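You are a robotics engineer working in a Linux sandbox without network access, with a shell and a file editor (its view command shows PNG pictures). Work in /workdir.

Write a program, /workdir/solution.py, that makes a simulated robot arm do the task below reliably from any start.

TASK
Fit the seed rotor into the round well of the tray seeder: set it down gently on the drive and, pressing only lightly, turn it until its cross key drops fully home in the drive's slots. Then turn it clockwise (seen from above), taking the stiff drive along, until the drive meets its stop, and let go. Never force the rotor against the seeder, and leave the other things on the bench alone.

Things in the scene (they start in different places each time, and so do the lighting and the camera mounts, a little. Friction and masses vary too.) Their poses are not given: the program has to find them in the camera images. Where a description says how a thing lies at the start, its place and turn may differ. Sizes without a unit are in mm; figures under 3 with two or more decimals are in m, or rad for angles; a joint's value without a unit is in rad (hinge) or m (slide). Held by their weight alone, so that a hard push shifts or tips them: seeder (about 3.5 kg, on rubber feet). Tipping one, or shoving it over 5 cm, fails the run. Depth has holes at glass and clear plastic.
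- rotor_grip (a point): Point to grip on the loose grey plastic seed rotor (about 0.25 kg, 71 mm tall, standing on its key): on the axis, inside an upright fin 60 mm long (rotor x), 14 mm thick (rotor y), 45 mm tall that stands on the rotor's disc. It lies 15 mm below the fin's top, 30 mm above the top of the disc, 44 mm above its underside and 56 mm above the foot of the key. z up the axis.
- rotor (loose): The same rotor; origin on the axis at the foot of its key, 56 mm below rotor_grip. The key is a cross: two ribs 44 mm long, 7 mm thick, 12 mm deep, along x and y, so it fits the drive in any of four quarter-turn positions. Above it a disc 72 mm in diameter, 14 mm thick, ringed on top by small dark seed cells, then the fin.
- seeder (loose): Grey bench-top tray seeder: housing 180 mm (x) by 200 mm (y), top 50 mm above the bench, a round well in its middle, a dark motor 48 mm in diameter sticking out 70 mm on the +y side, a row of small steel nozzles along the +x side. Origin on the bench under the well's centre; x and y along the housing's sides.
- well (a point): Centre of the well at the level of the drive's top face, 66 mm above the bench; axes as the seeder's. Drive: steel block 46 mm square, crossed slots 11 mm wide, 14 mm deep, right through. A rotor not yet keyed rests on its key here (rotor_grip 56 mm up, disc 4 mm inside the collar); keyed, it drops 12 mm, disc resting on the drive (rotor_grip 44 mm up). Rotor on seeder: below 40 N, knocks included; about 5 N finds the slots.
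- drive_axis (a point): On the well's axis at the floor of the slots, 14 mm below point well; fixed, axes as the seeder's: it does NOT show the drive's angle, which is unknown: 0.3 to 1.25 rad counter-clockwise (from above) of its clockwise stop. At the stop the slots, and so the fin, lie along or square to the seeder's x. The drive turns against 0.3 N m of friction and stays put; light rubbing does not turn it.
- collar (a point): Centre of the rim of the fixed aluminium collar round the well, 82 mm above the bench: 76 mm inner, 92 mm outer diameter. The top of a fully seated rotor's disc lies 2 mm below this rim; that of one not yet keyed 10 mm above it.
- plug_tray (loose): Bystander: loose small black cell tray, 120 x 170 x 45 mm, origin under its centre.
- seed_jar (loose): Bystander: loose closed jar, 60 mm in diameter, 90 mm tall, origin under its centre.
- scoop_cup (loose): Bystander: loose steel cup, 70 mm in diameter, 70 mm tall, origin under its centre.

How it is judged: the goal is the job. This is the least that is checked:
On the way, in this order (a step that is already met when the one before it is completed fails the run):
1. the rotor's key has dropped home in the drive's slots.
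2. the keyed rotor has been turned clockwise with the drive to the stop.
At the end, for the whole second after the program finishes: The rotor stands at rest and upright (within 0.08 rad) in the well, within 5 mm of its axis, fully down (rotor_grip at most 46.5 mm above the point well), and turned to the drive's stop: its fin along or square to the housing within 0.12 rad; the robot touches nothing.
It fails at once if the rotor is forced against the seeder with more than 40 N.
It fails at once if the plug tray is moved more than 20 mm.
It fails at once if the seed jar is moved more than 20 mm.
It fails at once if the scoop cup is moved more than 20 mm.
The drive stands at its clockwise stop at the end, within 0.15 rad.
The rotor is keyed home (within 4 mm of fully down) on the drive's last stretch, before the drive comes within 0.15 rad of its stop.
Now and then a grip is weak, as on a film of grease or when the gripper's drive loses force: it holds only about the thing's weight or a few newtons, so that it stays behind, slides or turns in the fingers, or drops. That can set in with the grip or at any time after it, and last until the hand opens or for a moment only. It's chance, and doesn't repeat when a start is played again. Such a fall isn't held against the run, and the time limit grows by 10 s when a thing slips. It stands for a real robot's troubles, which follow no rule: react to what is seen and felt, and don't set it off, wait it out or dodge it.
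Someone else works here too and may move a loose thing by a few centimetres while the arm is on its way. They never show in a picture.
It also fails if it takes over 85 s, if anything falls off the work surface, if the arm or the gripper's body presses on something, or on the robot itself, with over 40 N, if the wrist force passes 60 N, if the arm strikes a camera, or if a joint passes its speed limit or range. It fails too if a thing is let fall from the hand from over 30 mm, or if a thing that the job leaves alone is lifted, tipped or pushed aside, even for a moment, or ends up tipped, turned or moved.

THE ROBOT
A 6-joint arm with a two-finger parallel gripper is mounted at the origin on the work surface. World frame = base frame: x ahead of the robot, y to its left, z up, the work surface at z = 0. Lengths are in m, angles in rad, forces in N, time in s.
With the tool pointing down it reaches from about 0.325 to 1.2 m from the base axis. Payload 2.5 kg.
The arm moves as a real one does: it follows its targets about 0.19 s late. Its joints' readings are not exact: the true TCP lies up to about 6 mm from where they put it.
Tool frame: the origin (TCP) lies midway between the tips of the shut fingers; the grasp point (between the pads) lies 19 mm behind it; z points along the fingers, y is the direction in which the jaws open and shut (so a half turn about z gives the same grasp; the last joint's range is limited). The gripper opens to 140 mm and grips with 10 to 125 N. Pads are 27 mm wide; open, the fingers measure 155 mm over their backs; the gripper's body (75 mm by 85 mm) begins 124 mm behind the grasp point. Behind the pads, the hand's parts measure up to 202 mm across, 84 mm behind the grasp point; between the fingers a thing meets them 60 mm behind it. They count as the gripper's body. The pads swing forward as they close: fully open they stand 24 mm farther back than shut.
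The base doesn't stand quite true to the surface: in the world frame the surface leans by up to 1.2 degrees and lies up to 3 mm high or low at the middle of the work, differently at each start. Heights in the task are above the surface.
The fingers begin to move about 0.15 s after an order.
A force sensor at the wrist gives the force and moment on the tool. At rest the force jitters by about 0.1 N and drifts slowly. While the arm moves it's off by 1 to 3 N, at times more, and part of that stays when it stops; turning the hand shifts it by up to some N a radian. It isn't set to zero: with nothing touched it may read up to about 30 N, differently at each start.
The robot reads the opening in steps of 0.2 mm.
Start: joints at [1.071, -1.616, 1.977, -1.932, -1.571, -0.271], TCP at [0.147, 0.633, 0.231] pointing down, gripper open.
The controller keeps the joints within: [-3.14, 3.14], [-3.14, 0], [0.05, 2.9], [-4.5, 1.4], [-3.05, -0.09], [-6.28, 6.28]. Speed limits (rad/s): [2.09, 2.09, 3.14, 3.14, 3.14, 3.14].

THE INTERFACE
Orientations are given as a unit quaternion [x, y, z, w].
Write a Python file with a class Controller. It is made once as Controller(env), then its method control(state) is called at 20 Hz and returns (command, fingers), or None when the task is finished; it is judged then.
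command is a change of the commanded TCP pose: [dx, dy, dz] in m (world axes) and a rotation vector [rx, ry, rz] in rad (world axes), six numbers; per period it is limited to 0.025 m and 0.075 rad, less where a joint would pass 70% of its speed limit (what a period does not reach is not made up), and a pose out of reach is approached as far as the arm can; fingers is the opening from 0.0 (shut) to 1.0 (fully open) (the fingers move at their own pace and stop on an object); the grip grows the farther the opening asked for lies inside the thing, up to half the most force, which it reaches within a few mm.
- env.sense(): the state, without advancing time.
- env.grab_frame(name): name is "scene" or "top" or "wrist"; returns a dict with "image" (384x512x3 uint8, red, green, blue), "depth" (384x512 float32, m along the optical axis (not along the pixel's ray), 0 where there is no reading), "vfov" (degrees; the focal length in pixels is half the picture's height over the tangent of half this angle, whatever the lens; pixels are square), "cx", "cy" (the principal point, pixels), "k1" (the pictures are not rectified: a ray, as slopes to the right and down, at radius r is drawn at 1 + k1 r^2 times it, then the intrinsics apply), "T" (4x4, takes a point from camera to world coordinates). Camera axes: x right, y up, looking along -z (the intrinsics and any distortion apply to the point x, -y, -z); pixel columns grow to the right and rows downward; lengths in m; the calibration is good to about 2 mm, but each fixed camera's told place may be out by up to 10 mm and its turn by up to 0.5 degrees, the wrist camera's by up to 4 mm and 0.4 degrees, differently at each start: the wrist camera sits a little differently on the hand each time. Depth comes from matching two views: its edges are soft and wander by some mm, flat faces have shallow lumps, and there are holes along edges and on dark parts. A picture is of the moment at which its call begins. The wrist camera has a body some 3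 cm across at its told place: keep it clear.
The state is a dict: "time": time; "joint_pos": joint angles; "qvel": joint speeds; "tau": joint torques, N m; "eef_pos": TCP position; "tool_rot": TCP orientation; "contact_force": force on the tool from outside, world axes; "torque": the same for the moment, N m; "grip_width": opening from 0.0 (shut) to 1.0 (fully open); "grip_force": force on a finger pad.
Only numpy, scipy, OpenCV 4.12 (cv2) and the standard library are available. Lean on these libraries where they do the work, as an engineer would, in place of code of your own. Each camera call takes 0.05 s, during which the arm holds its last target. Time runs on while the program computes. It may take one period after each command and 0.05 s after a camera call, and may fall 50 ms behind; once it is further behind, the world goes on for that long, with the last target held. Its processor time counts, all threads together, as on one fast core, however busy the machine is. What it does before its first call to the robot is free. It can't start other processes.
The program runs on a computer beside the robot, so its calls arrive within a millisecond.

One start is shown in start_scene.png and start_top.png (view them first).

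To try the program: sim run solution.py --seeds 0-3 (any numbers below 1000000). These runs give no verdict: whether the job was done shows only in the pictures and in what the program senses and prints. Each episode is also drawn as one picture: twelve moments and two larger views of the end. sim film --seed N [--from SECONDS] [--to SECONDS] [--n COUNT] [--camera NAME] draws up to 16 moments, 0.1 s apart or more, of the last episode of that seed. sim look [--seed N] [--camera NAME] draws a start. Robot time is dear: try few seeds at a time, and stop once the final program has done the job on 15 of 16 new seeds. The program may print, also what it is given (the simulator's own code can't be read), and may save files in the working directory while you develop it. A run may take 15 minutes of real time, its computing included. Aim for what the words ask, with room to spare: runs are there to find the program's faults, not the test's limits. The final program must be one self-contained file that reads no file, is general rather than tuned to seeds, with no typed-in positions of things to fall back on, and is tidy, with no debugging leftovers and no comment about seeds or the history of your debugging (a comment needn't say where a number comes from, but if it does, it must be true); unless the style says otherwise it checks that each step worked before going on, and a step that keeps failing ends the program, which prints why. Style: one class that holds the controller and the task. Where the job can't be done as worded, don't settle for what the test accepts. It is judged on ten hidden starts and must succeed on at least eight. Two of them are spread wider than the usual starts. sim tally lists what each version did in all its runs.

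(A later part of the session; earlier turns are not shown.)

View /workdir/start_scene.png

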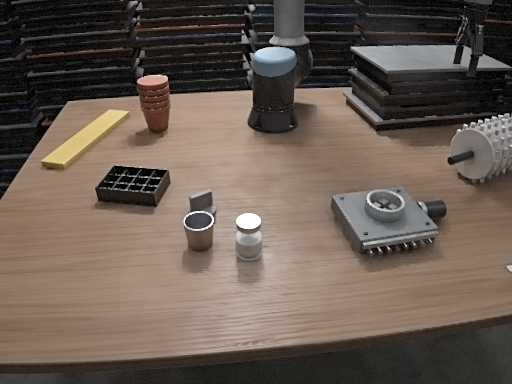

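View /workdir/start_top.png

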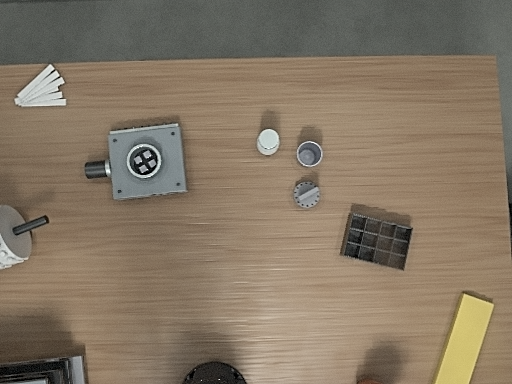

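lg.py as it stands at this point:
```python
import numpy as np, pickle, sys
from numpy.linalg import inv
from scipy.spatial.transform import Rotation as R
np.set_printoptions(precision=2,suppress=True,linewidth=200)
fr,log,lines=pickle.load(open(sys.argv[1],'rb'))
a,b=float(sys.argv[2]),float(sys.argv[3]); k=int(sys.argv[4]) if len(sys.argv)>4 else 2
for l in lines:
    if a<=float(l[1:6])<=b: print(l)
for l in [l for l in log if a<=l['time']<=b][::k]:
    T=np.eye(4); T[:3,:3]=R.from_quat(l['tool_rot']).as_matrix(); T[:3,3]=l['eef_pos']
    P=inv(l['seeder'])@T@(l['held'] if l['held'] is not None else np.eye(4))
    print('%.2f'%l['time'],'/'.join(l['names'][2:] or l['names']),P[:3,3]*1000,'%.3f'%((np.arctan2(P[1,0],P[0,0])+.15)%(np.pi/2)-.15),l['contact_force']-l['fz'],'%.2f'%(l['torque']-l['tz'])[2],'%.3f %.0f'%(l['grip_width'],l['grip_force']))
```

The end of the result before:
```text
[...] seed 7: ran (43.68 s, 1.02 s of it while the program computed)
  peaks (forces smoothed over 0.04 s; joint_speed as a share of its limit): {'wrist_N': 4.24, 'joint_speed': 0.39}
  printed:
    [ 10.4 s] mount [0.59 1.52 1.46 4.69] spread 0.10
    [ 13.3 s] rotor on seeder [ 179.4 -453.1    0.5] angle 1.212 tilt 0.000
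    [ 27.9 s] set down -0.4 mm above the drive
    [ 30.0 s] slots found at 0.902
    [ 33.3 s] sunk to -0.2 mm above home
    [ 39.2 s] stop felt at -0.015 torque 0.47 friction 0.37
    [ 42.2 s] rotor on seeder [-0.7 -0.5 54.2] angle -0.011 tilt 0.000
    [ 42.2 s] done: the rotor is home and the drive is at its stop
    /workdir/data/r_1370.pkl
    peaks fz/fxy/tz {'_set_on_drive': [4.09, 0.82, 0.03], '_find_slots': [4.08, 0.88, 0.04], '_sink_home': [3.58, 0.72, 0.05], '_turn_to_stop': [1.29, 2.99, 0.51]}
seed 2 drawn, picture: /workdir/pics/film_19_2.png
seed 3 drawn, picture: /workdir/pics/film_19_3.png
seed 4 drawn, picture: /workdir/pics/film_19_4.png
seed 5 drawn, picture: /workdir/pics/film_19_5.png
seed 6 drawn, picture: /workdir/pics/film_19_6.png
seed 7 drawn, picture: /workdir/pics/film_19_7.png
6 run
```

```bash
cd /workdir; python3 lg.py data/r_654.pkl 16.2 18.6 2; python3 lg.py data/r_4723.pkl 15.9 17.7 2;  python3 lg.py data/r_3061.pkl 28 33.5 2; python3 lg.py data/r_3061.pkl 0 12 1000
```

```text
[ 16.9]   shape: disc 2280 fin 660 share 0.97 tilt 0.005
[ 16.9]   cells: 0.86 shift [-0. -0.] 0.010
[ 16.9]   held [-0.3 -0.2 36.9] yaw -3.141
[ 17.7]   shape: disc 2199 fin 589 share 0.95 tilt 0.006
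[ 17.7]   cells: 0.87 shift [-0.2 -0.2] -0.016
[ 17.7]   held [-0.3 -0.1 46.6] yaw 3.138
[ 17.7] attempt 1 broken off: the rotor slid in the fingers on lifting
[ 18.0]   shape: disc 2169 fin 590 share 0.96 tilt 0.010
[ 18.0]   cells: 0.77 shift [-0.3  0.1] -0.005
[ 18.0]   held [-0.2 -0.1 46.7] yaw 3.139
16.23 _grip [  18.83 -305.99   36.73] 0.337 [0.08 0.   0.14] -0.00 0.299 0
16.33 _grip [  18.82 -305.98   36.71] 0.337 [-0.    0.01  0.07] -0.01 0.155 0
16.43 _grip [  18.82 -305.97   36.71] 0.337 [-0.19  0.13  0.21] -0.01 0.126 0
16.53 _grip [  18.84 -305.99   36.72] 0.337 [-0.05  0.03  0.06] 0.00 0.104 0
16.63 _grip [  18.96 -306.08   36.84] 0.337 [-0.4   0.31  2.06] -0.01 0.091 40
16.73 _grip [  19.08 -306.18   36.95] 0.337 [ 0.11 -0.08  2.43] -0.02 0.086 62
16.83 _grip [  18.95 -306.1    36.83] 0.337 [ 0.52 -0.18  0.69] -0.02 0.094 26
16.98 _lift/_move [  19.25 -305.98   -0.1 ] 0.337 [ 0.47 -0.27  0.41] -0.00 0.094 21
17.08 _lift/_move [  19.1 -305.9   -0. ] 0.337 [ 0.24  0.07 -1.82] -0.01 0.094 21
17.18 _lift/_move [  18.97 -305.82    1.09] 0.337 [ 0.37  0.24 -2.11] -0.01 0.094 21
17.28 _lift/_move [  18.97 -305.86    3.34] 0.337 [ 0.35 -0.3  -2.31] -0.01 0.094 19
17.38 _lift/_move [  19.04 -305.84    6.09] 0.337 [-0.4   0.13 -1.46] -0.02 0.094 18
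17.48 _lift/_move [  19.06 -305.85    8.18] 0.337 [-0.08  0.38 -1.6 ] -0.01 0.094 17
17.58 _lift/_move [  19.06 -305.83    9.17] 0.337 [ 0.01  0.32 -1.88] -0.02 0.094 21
17.68 _lift/_move [  19.05 -305.86    9.53] 0.337 [ 0.39  0.03 -1.65] -0.02 0.094 21
17.83 _wait [  19.03 -305.88    0.04] 0.337 [ 0.3   0.06 -1.81] -0.03 0.094 21
17.93 _wait [  19.01 -305.88    0.05] 0.337 [ 0.4   0.09 -1.87] -0.01 0.094 21
18.03 _wait [  18.99 -305.86    0.04] 0.337 [ 0.33  0.04 -1.76] -0.02 0.094 21
18.18 _task/_release [  18.95 -305.87   -0.07] 0.337 [ 0.36 -0.01 -1.9 ] -0.04 0.094 21
18.28 _task/_release [  19.18 -306.06    0.15] 0.337 [-0.46  0.14 -1.08] -0.01 0.082 59
18.38 _task/_release [  18.97 -305.88   -0.04] 0.337 [0.33 0.09 0.05] -0.00 0.109 0
18.48 _task/_release [  18.99 -305.91    0.  ] 0.337 [ 0.31  0.12 -0.25] -0.01 0.139 0
18.58 _task/_release [  19.04 -305.93    0.02] 0.337 [ 0.32 -0.05 -0.24] -0.01 0.291 0
[ 16.4]   shape: disc 2240 fin 642 share 0.98 tilt 0.003
[ 16.4]   cells: 0.88 shift [ 0.2 -0.6] -0.022
[ 16.4]   held [ 0.  -0.3 37.3] yaw -3.140
[ 17.2]   shape: disc 2189 fin 596 share 0.95 tilt 0.006
[ 17.2]   cells: 0.92 shift [ 0.1 -0.3] 0.005
[ 17.2]   held [ 0.   0.  46.6] yaw 3.136
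[ 17.2] attempt 1 broken off: the rotor slid in the fingers on lifting
[ 17.5]   shape: disc 2215 fin 592 share 0.95 tilt 0.007
[ 17.5]   cells: 0.90 shift [0.3 0.6] 0.032
[ 17.5]   held [-0.   0.1 46.9] yaw 3.133
15.93 _grip [  53.75 -200.34   36.59] 0.417 [0.06 0.04 0.16] 0.00 0.138 0
16.03 _grip [  53.76 -200.33   36.58] 0.417 [0.07 0.01 0.21] -0.00 0.115 0
16.13 _grip [  53.84 -200.34   36.66] 0.417 [-0.85  0.61  2.26] -0.01 0.096 18
16.23 _grip [  54.03 -200.34   36.81] 0.417 [-0.46  0.24  3.77] -0.00 0.088 61
16.33 _grip [  54.06 -200.34   36.82] 0.417 [ 0.14 -0.03  2.74] -0.01 0.088 61
16.43 _grip [  53.92 -200.35   36.68] 0.417 [ 0.49 -0.43  0.23] 0.01 0.096 19
16.58 _lift/_move [  53.93 -200.35   -0.55] 0.417 [ 0.62 -0.62 -0.69] 0.01 0.096 18
16.68 _lift/_move [  53.63 -200.32   -0.13] 0.417 [ 0.6  -0.32 -1.61] -0.00 0.096 18
16.78 _lift/_move [  53.61 -200.31    1.61] 0.417 [ 0.41 -0.3  -1.68] 0.00 0.096 17
16.88 _lift/_move [  53.63 -200.3     4.25] 0.417 [-0.17  0.24 -1.64] -0.01 0.096 16
16.98 _lift/_move [  53.66 -200.31    6.77] 0.417 [-0.49 -0.15 -0.95] 0.01 0.096 15
17.08 _lift/_move [  53.68 -200.33    8.3 ] 0.417 [-0.19  0.37 -1.33] -0.00 0.096 16
17.18 _lift/_move [  53.66 -200.33    8.88] 0.417 [-0.22  0.2  -1.51] -0.01 0.096 17
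17.33 _wait [  53.69 -200.34   -0.19] 0.417 [ 0.21  0.07 -1.68] -0.01 0.094 17
17.43 _wait [  53.69 -200.36   -0.15] 0.417 [ 0.25 -0.01 -1.76] 0.01 0.094 17
17.53 _wait [  53.7  -200.36   -0.12] 0.417 [ 0.37  0.1  -1.59] -0.00 0.094 17
17.68 _task/_release [  53.67 -200.3    -0.43] 0.417 [ 0.46  0.09 -1.63] 0.00 0.094 17
[ 28.0]   shape: disc 2296 fin 631 share 0.98 tilt 0.004
[ 28.0]   cells: 0.57 shift [-0.  -0.7] -0.014
[ 28.0]   held [ 0.1  0.2 37.4] yaw -0.005
[ 28.0] set down -0.1 mm above the drive
[ 30.3] slots found at 1.144
[ 33.2]   shape: disc 2005 fin 619 share 0.97 tilt 0.000
[ 33.2]   cells: 0.75 shift [-0.2  0.8] -0.043
[ 33.2]   held [ 0.1 -0.3 37.4] yaw 0.005
[ 33.2] sunk to 0.6 mm above home
28.01 _set_on_drive/_lower/_wait [-0.08  0.09 65.87] 0.911 [-0.38  0.25  2.72] -0.00 0.086 61
28.16 _find_slots [-0.22  0.14 65.9 ] 0.912 [-0.09  0.47  1.92] -0.01 0.086 61
28.26 _find_slots [-0.18  0.11 65.9 ] 0.918 [0.4  0.56 1.72] -0.02 0.086 61
28.36 _find_slots [-0.17  0.18 65.91] 0.927 [0.59 0.49 2.31] -0.01 0.086 61
28.46 _find_slots [-0.13  0.14 65.88] 0.938 [0.21 0.21 2.84] 0.00 0.086 61
28.56 _find_slots [-0.11  0.16 65.88] 0.950 [-0.14  0.58  3.64] 0.00 0.086 61
28.66 _find_slots [-0.06  0.17 65.88] 0.961 [-0.25  0.56  3.46] 0.02 0.086 61
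28.76 _find_slots [-0.1   0.16 65.84] 0.973 [-0.48  0.62  3.79] 0.02 0.086 61
28.86 _find_slots [-0.09  0.15 65.82] 0.985 [-0.04  0.24  3.74] 0.02 0.086 61
28.96 _find_slots [-0.07  0.18 65.82] 0.997 [-0.17  0.39  3.76] 0.04 0.086 61
29.06 _find_slots [-0.04  0.19 65.84] 1.009 [0.12 0.26 3.6 ] 0.04 0.086 61
29.16 _find_slots [-0.04  0.17 65.82] 1.021 [-0.23  0.58  3.76] 0.04 0.086 61
29.26 _find_slots [-0.01  0.17 65.81] 1.033 [0.04 0.79 4.01] 0.04 0.086 61
29.36 _find_slots [-0.04  0.16 65.77] 1.045 [-0.48  0.44  3.84] 0.07 0.086 61
29.46 _find_slots [-0.09  0.17 65.72] 1.057 [-0.18  0.76  3.48] 0.08 0.086 61
29.56 _find_slots [-0.12  0.17 65.66] 1.069 [-0.02  0.6   3.03] 0.09 0.086 61
29.66 _find_slots [-0.2   0.15 65.57] 1.081 [-0.34  0.63  1.98] 0.12 0.086 61
29.76 _find_slots [-0.24  0.17 65.51] 1.093 [-0.55  0.68  1.35] 0.12 0.086 61
29.86 _find_slots [-0.28  0.1  65.39] 1.105 [0.11 0.08 0.38] 0.14 0.086 61
29.96 _find_slots [-0.36  0.09 65.24] 1.117 [0.58 0.39 0.28] 0.14 0.086 61
30.06 _find_slots [-0.37  0.09 65.17] 1.127 [0.23 0.51 0.51] 0.14 0.086 61
30.16 _find_slots [-0.37  0.09 65.03] 1.136 [0.35 0.5  0.12] 0.15 0.086 61
30.26 _find_slots [-0.36  0.1  64.89] 1.144 [0.32 0.81 0.45] 0.15 0.086 61
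30.36 _sink_home/_lower [-0.39  0.09 64.72] 1.152 [0.16 1.   0.17] 0.15 0.086 61
30.46 _sink_home/_lower [-0.37  0.11 64.52] 1.158 [0.47 0.99 0.26] 0.14 0.086 61
30.56 _sink_home/_lower [-0.37  0.11 64.07] 1.163 [0.66 1.   0.49] 0.15 0.086 61
30.66 _sink_home/_lower [-0.4   0.12 63.4 ] 1.166 [0.48 0.83 0.43] 0.16 0.086 61
30.76 _sink_home/_lower [-0.39  0.1  62.65] 1.170 [ 0.28  1.1  -0.01] 0.18 0.086 61
30.86 _sink_home/_lower [-0.4   0.1  61.86] 1.174 [0.21 0.69 0.31] 0.16 0.086 61
30.96 _sink_home/_lower [-0.37  0.11 61.14] 1.178 [ 0.24  0.78 -0.27] 0.15 0.086 61
31.06 _sink_home/_lower [-0.39  0.12 60.39] 1.182 [0.26 0.89 0.13] 0.16 0.086 61
31.16 _sink_home/_lower [-0.38  0.08 59.77] 1.186 [0.2  0.77 0.38] 0.17 0.086 61
31.26 _sink_home/_lower [-0.39  0.11 59.2 ] 1.191 [-0.14  0.4   0.29] 0.19 0.086 61
31.36 _sink_home/_lower [-0.39  0.1  58.65] 1.195 [0.25 0.7  0.12] 0.19 0.086 61
31.46 _sink_home/_lower [-0.36  0.1  58.21] 1.200 [0.2  0.49 0.04] 0.19 0.086 61
31.56 _sink_home/_lower [-0.38  0.1  57.77] 1.206 [-0.32  0.31  0.24] 0.19 0.086 61
31.66 _sink_home/_lower [-0.39  0.11 57.37] 1.211 [ 0.02  0.37 -0.25] 0.19 0.086 61
31.76 _sink_home/_lower [-0.39  0.1  57.03] 1.217 [0.11 0.29 0.12] 0.21 0.086 61
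31.86 _sink_home/_lower [-0.41  0.11 56.7 ] 1.223 [0.18 0.51 0.36] 0.21 0.086 61
31.96 _sink_home/_lower [-0.39  0.11 56.43] 1.229 [0.45 0.66 0.1 ] 0.19 0.086 61
32.06 _sink_home/_lower [-0.38  0.09 56.18] 1.235 [0.04 0.56 0.32] 0.21 0.086 61
32.16 _sink_home/_lower [-0.4   0.09 55.91] 1.241 [0.22 0.35 0.19] 0.23 0.086 61
32.26 _sink_home/_lower [-0.41  0.11 55.71] 1.247 [0.25 0.75 0.15] 0.22 0.086 61
32.36 _sink_home/_lower [-0.38  0.1  55.52] 1.254 [0.2  0.59 0.1 ] 0.23 0.086 61
32.46 _sink_home/_lower [-0.35  0.1  55.33] 1.261 [0.49 0.53 0.49] 0.23 0.086 61
32.56 _sink_home/_lower [-0.28  0.1  55.2 ] 1.268 [0.88 0.23 0.68] 0.20 0.086 61
32.66 _sink_home/_lower [-0.18  0.07 55.04] 1.276 [ 1.09 -0.17  0.76] 0.21 0.086 61
32.76 _sink_home/_lower [-0.11  0.08 54.88] 1.283 [ 1.9  -0.22  0.36] 0.19 0.086 61
32.86 _sink_home/_lower [ 0.    0.11 54.77] 1.290 [ 2.2  -0.36  1.07] 0.12 0.086 61
32.96 _sink_home/_lower [ 0.08  0.1  54.68] 1.296 [ 1.12 -0.03  3.49] -0.05 0.086 61
33.06 _sink_home/_lower/_wait [ 0.11  0.1  54.58] 1.299 [ 0.96 -0.21  3.97] -0.05 0.086 61
33.16 _sink_home/_lower/_wait [ 0.07  0.1  54.61] 1.301 [ 1.74 -0.07  2.33] -0.08 0.086 61
33.31 _turn_to_stop/_wait [ 0.    0.11 54.64] 1.302 [2.76 0.1  0.3 ] -0.09 0.086 61
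33.41 _turn_to_stop/_wait [-0.1   0.11 54.74] 1.302 [ 3.88  0.22 -2.95] -0.08 0.086 61
[  0.0]   survey seeder 0.0103
[  0.0]   survey rotor 0.0095
[  5.5]   rough: misfit 0.0150 collar 0.90 outline 0.87 rise 0.3
[  5.5]   fine: depth 0.97 grey 0.96 [-0.2 -0.2] [-0.6 -0.6]
[  5.5]   seeder [663.7 162.8   6. ] yaw -0.205 slots 1.189
[  8.2]   rough: misfit 0.0139 collar 0.90 outline 0.88 rise 0.3
[  8.2]   fine: depth 0.97 grey 0.88 [-0.3  0.1] [-1.1  0.2]
[  8.2]   seeder [664.9 159.2   6.1] yaw -0.199 slots 1.188
[ 10.8]   rough: misfit 0.0143 collar 0.90 outline 0.88 rise 0.2
[ 10.8]   fine: depth 0.97 grey 0.94 [0.3 0.1] [-0.2  0.8]
[ 10.8]   seeder [660.5 157.9   6.2] yaw -0.209 slots 1.191
[ 10.8] mount [-2.82 -0.8   0.51  0.11] spread 0.19
Traceback (most recent call last):
ValueError: not enough values to unpack (expected 2, got 0)

During handling of the above exception, another exception occurred:

Traceback (most recent call last):
  File "/workdir/lg.py", line 11, in <module>
    P=inv(l['seeder'])@T@(l['held'] if l['held'] is not None else np.eye(4))
      ~~~^^^^^^^^^^^^^
numpy.linalg.LinAlgError: 0-dimensional array given. Array must be at least two-dimensional
```

```bash
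cd /workdir; cat > tq.py <<'E'
import numpy as np, pickle, glob, cv2, sys
from scipy.spatial.transform import Rotation as R
ims=[]
for p in sys.argv[1:]:
    fr,log,lines=pickle.load(open(p,'rb'))
    t=np.array([l['time'] for l in log]); tz=np.array([l['torque'][2] for l in log]); tz-=tz[0]
    fz=np.array([l['contact_force'][2] for l in log]); fz-=fz[0]
    yaw=np.unwrap([np.arctan2(*R.from_quat(l['tool_rot']).as_matrix()[[1,0],0]) for l in log]); yaw-=yaw[0]
    gf=np.array([l['grip_force'] for l in log])
    im=np.full((300,900,3),255,np.uint8)
    for k in range(-4,7): cv2.line(im,(0,180-k*25),(900,180-k*25),(220,220,220) if k else (0,0,0))
    for k in range(0,60,5): cv2.line(im,(k*17,0),(k*17,300),(220,220,220))
    for y,s,c in ((tz,250,(0,0,255)),(fz,12.5,(255,0,0)),(yaw,25,(0,150,0)),(gf,1,(200,0,200))):
        cv2.polylines(im,[np.c_[t*17,180-y*s].astype(np.int32)],False,c)
    cv2.putText(im,p,(5,15),0,.5,(0,0,0)); ims.append(im)
if len(ims)%2: ims.append(ims[0]*0)
cv2.imwrite('a.png',np.vstack([np.hstack(ims[i:i+2]) for i in range(0,len(ims),2)]))
E
python3 tq.py data/r_*
```

View /workdir/a.png

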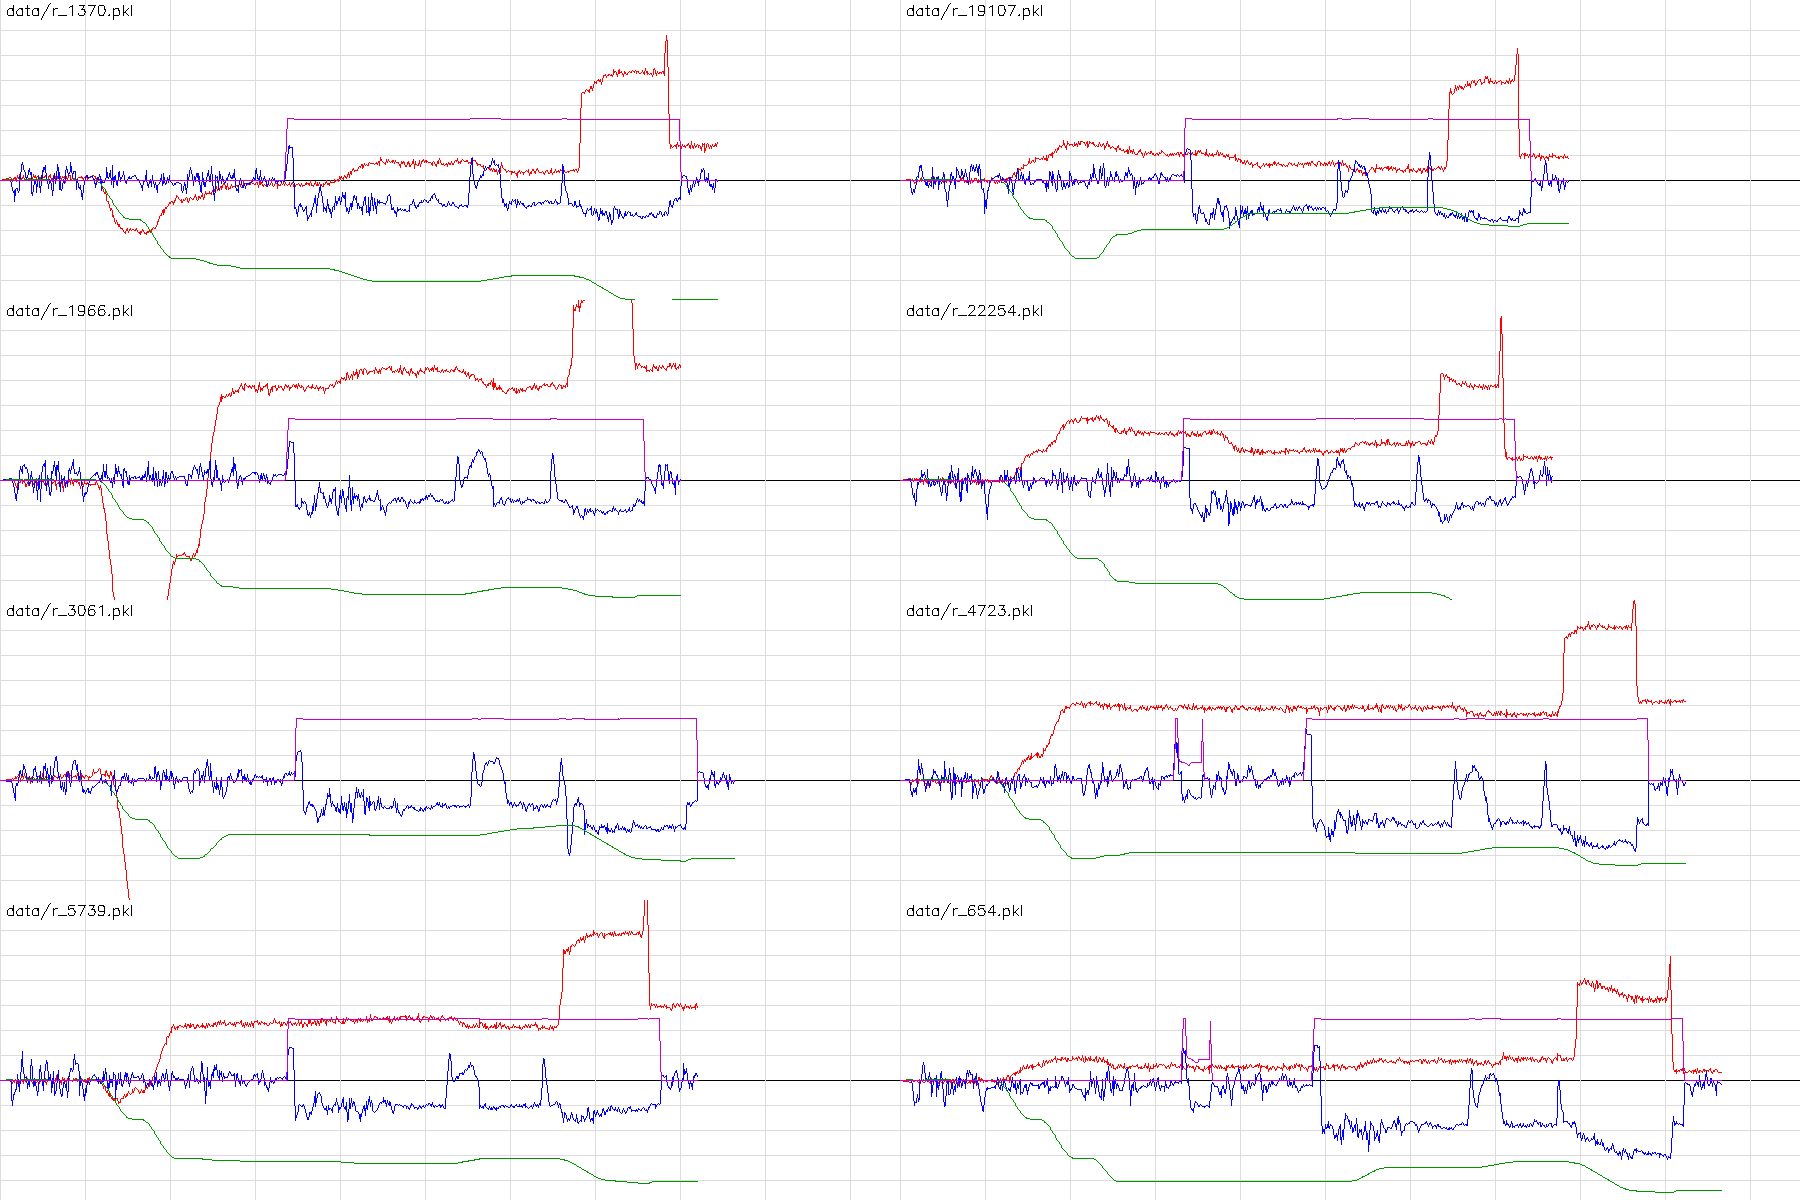

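```bash
cd /workdir; cat > tq2.py <<'E'
import numpy as np, pickle, glob, cv2, sys
from scipy.spatial.transform import Rotation as R
ims=[]
for p in sys.argv[1:]:
    fr,log,lines=pickle.load(open(p,'rb'))
    tz=np.array([l['torque'] for l in log]); tz-=tz[0]
    fz=np.array([l['contact_force'] for l in log]); fz-=fz[0]
    yaw=np.unwrap([np.arctan2(*R.from_quat(l['tool_rot']).as_matrix()[[1,0],0]) for l in log]); yaw-=yaw[0]
    im=np.full((400,900,3),255,np.uint8)
    for k in range(-4,5): cv2.line(im,(0,200-k*50),(900,200-k*50),(220,220,220) if k else (0,0,0))
    for k in range(0,7): cv2.line(im,(850-k*140,0),(850-k*140,400),(220,220,220))
    for y,s,c in ((fz[:,0],10,(255,0,0)),(fz[:,1],10,(0,150,0)),(tz[:,2],100,(0,0,255))):
        cv2.polylines(im,[np.c_[850+yaw*140,200-y*s].astype(np.int32)],False,c)
    cv2.putText(im,p,(5,15),0,.5,(0,0,0)); ims.append(im)
if len(ims)%2: ims.append(ims[0]*0)
cv2.imwrite('a.png',np.vstack([np.hstack(ims[i:i+2]) for i in range(0,len(ims),2)]))
E
python3 tq2.py data/r_*
```

View /workdir/a.png

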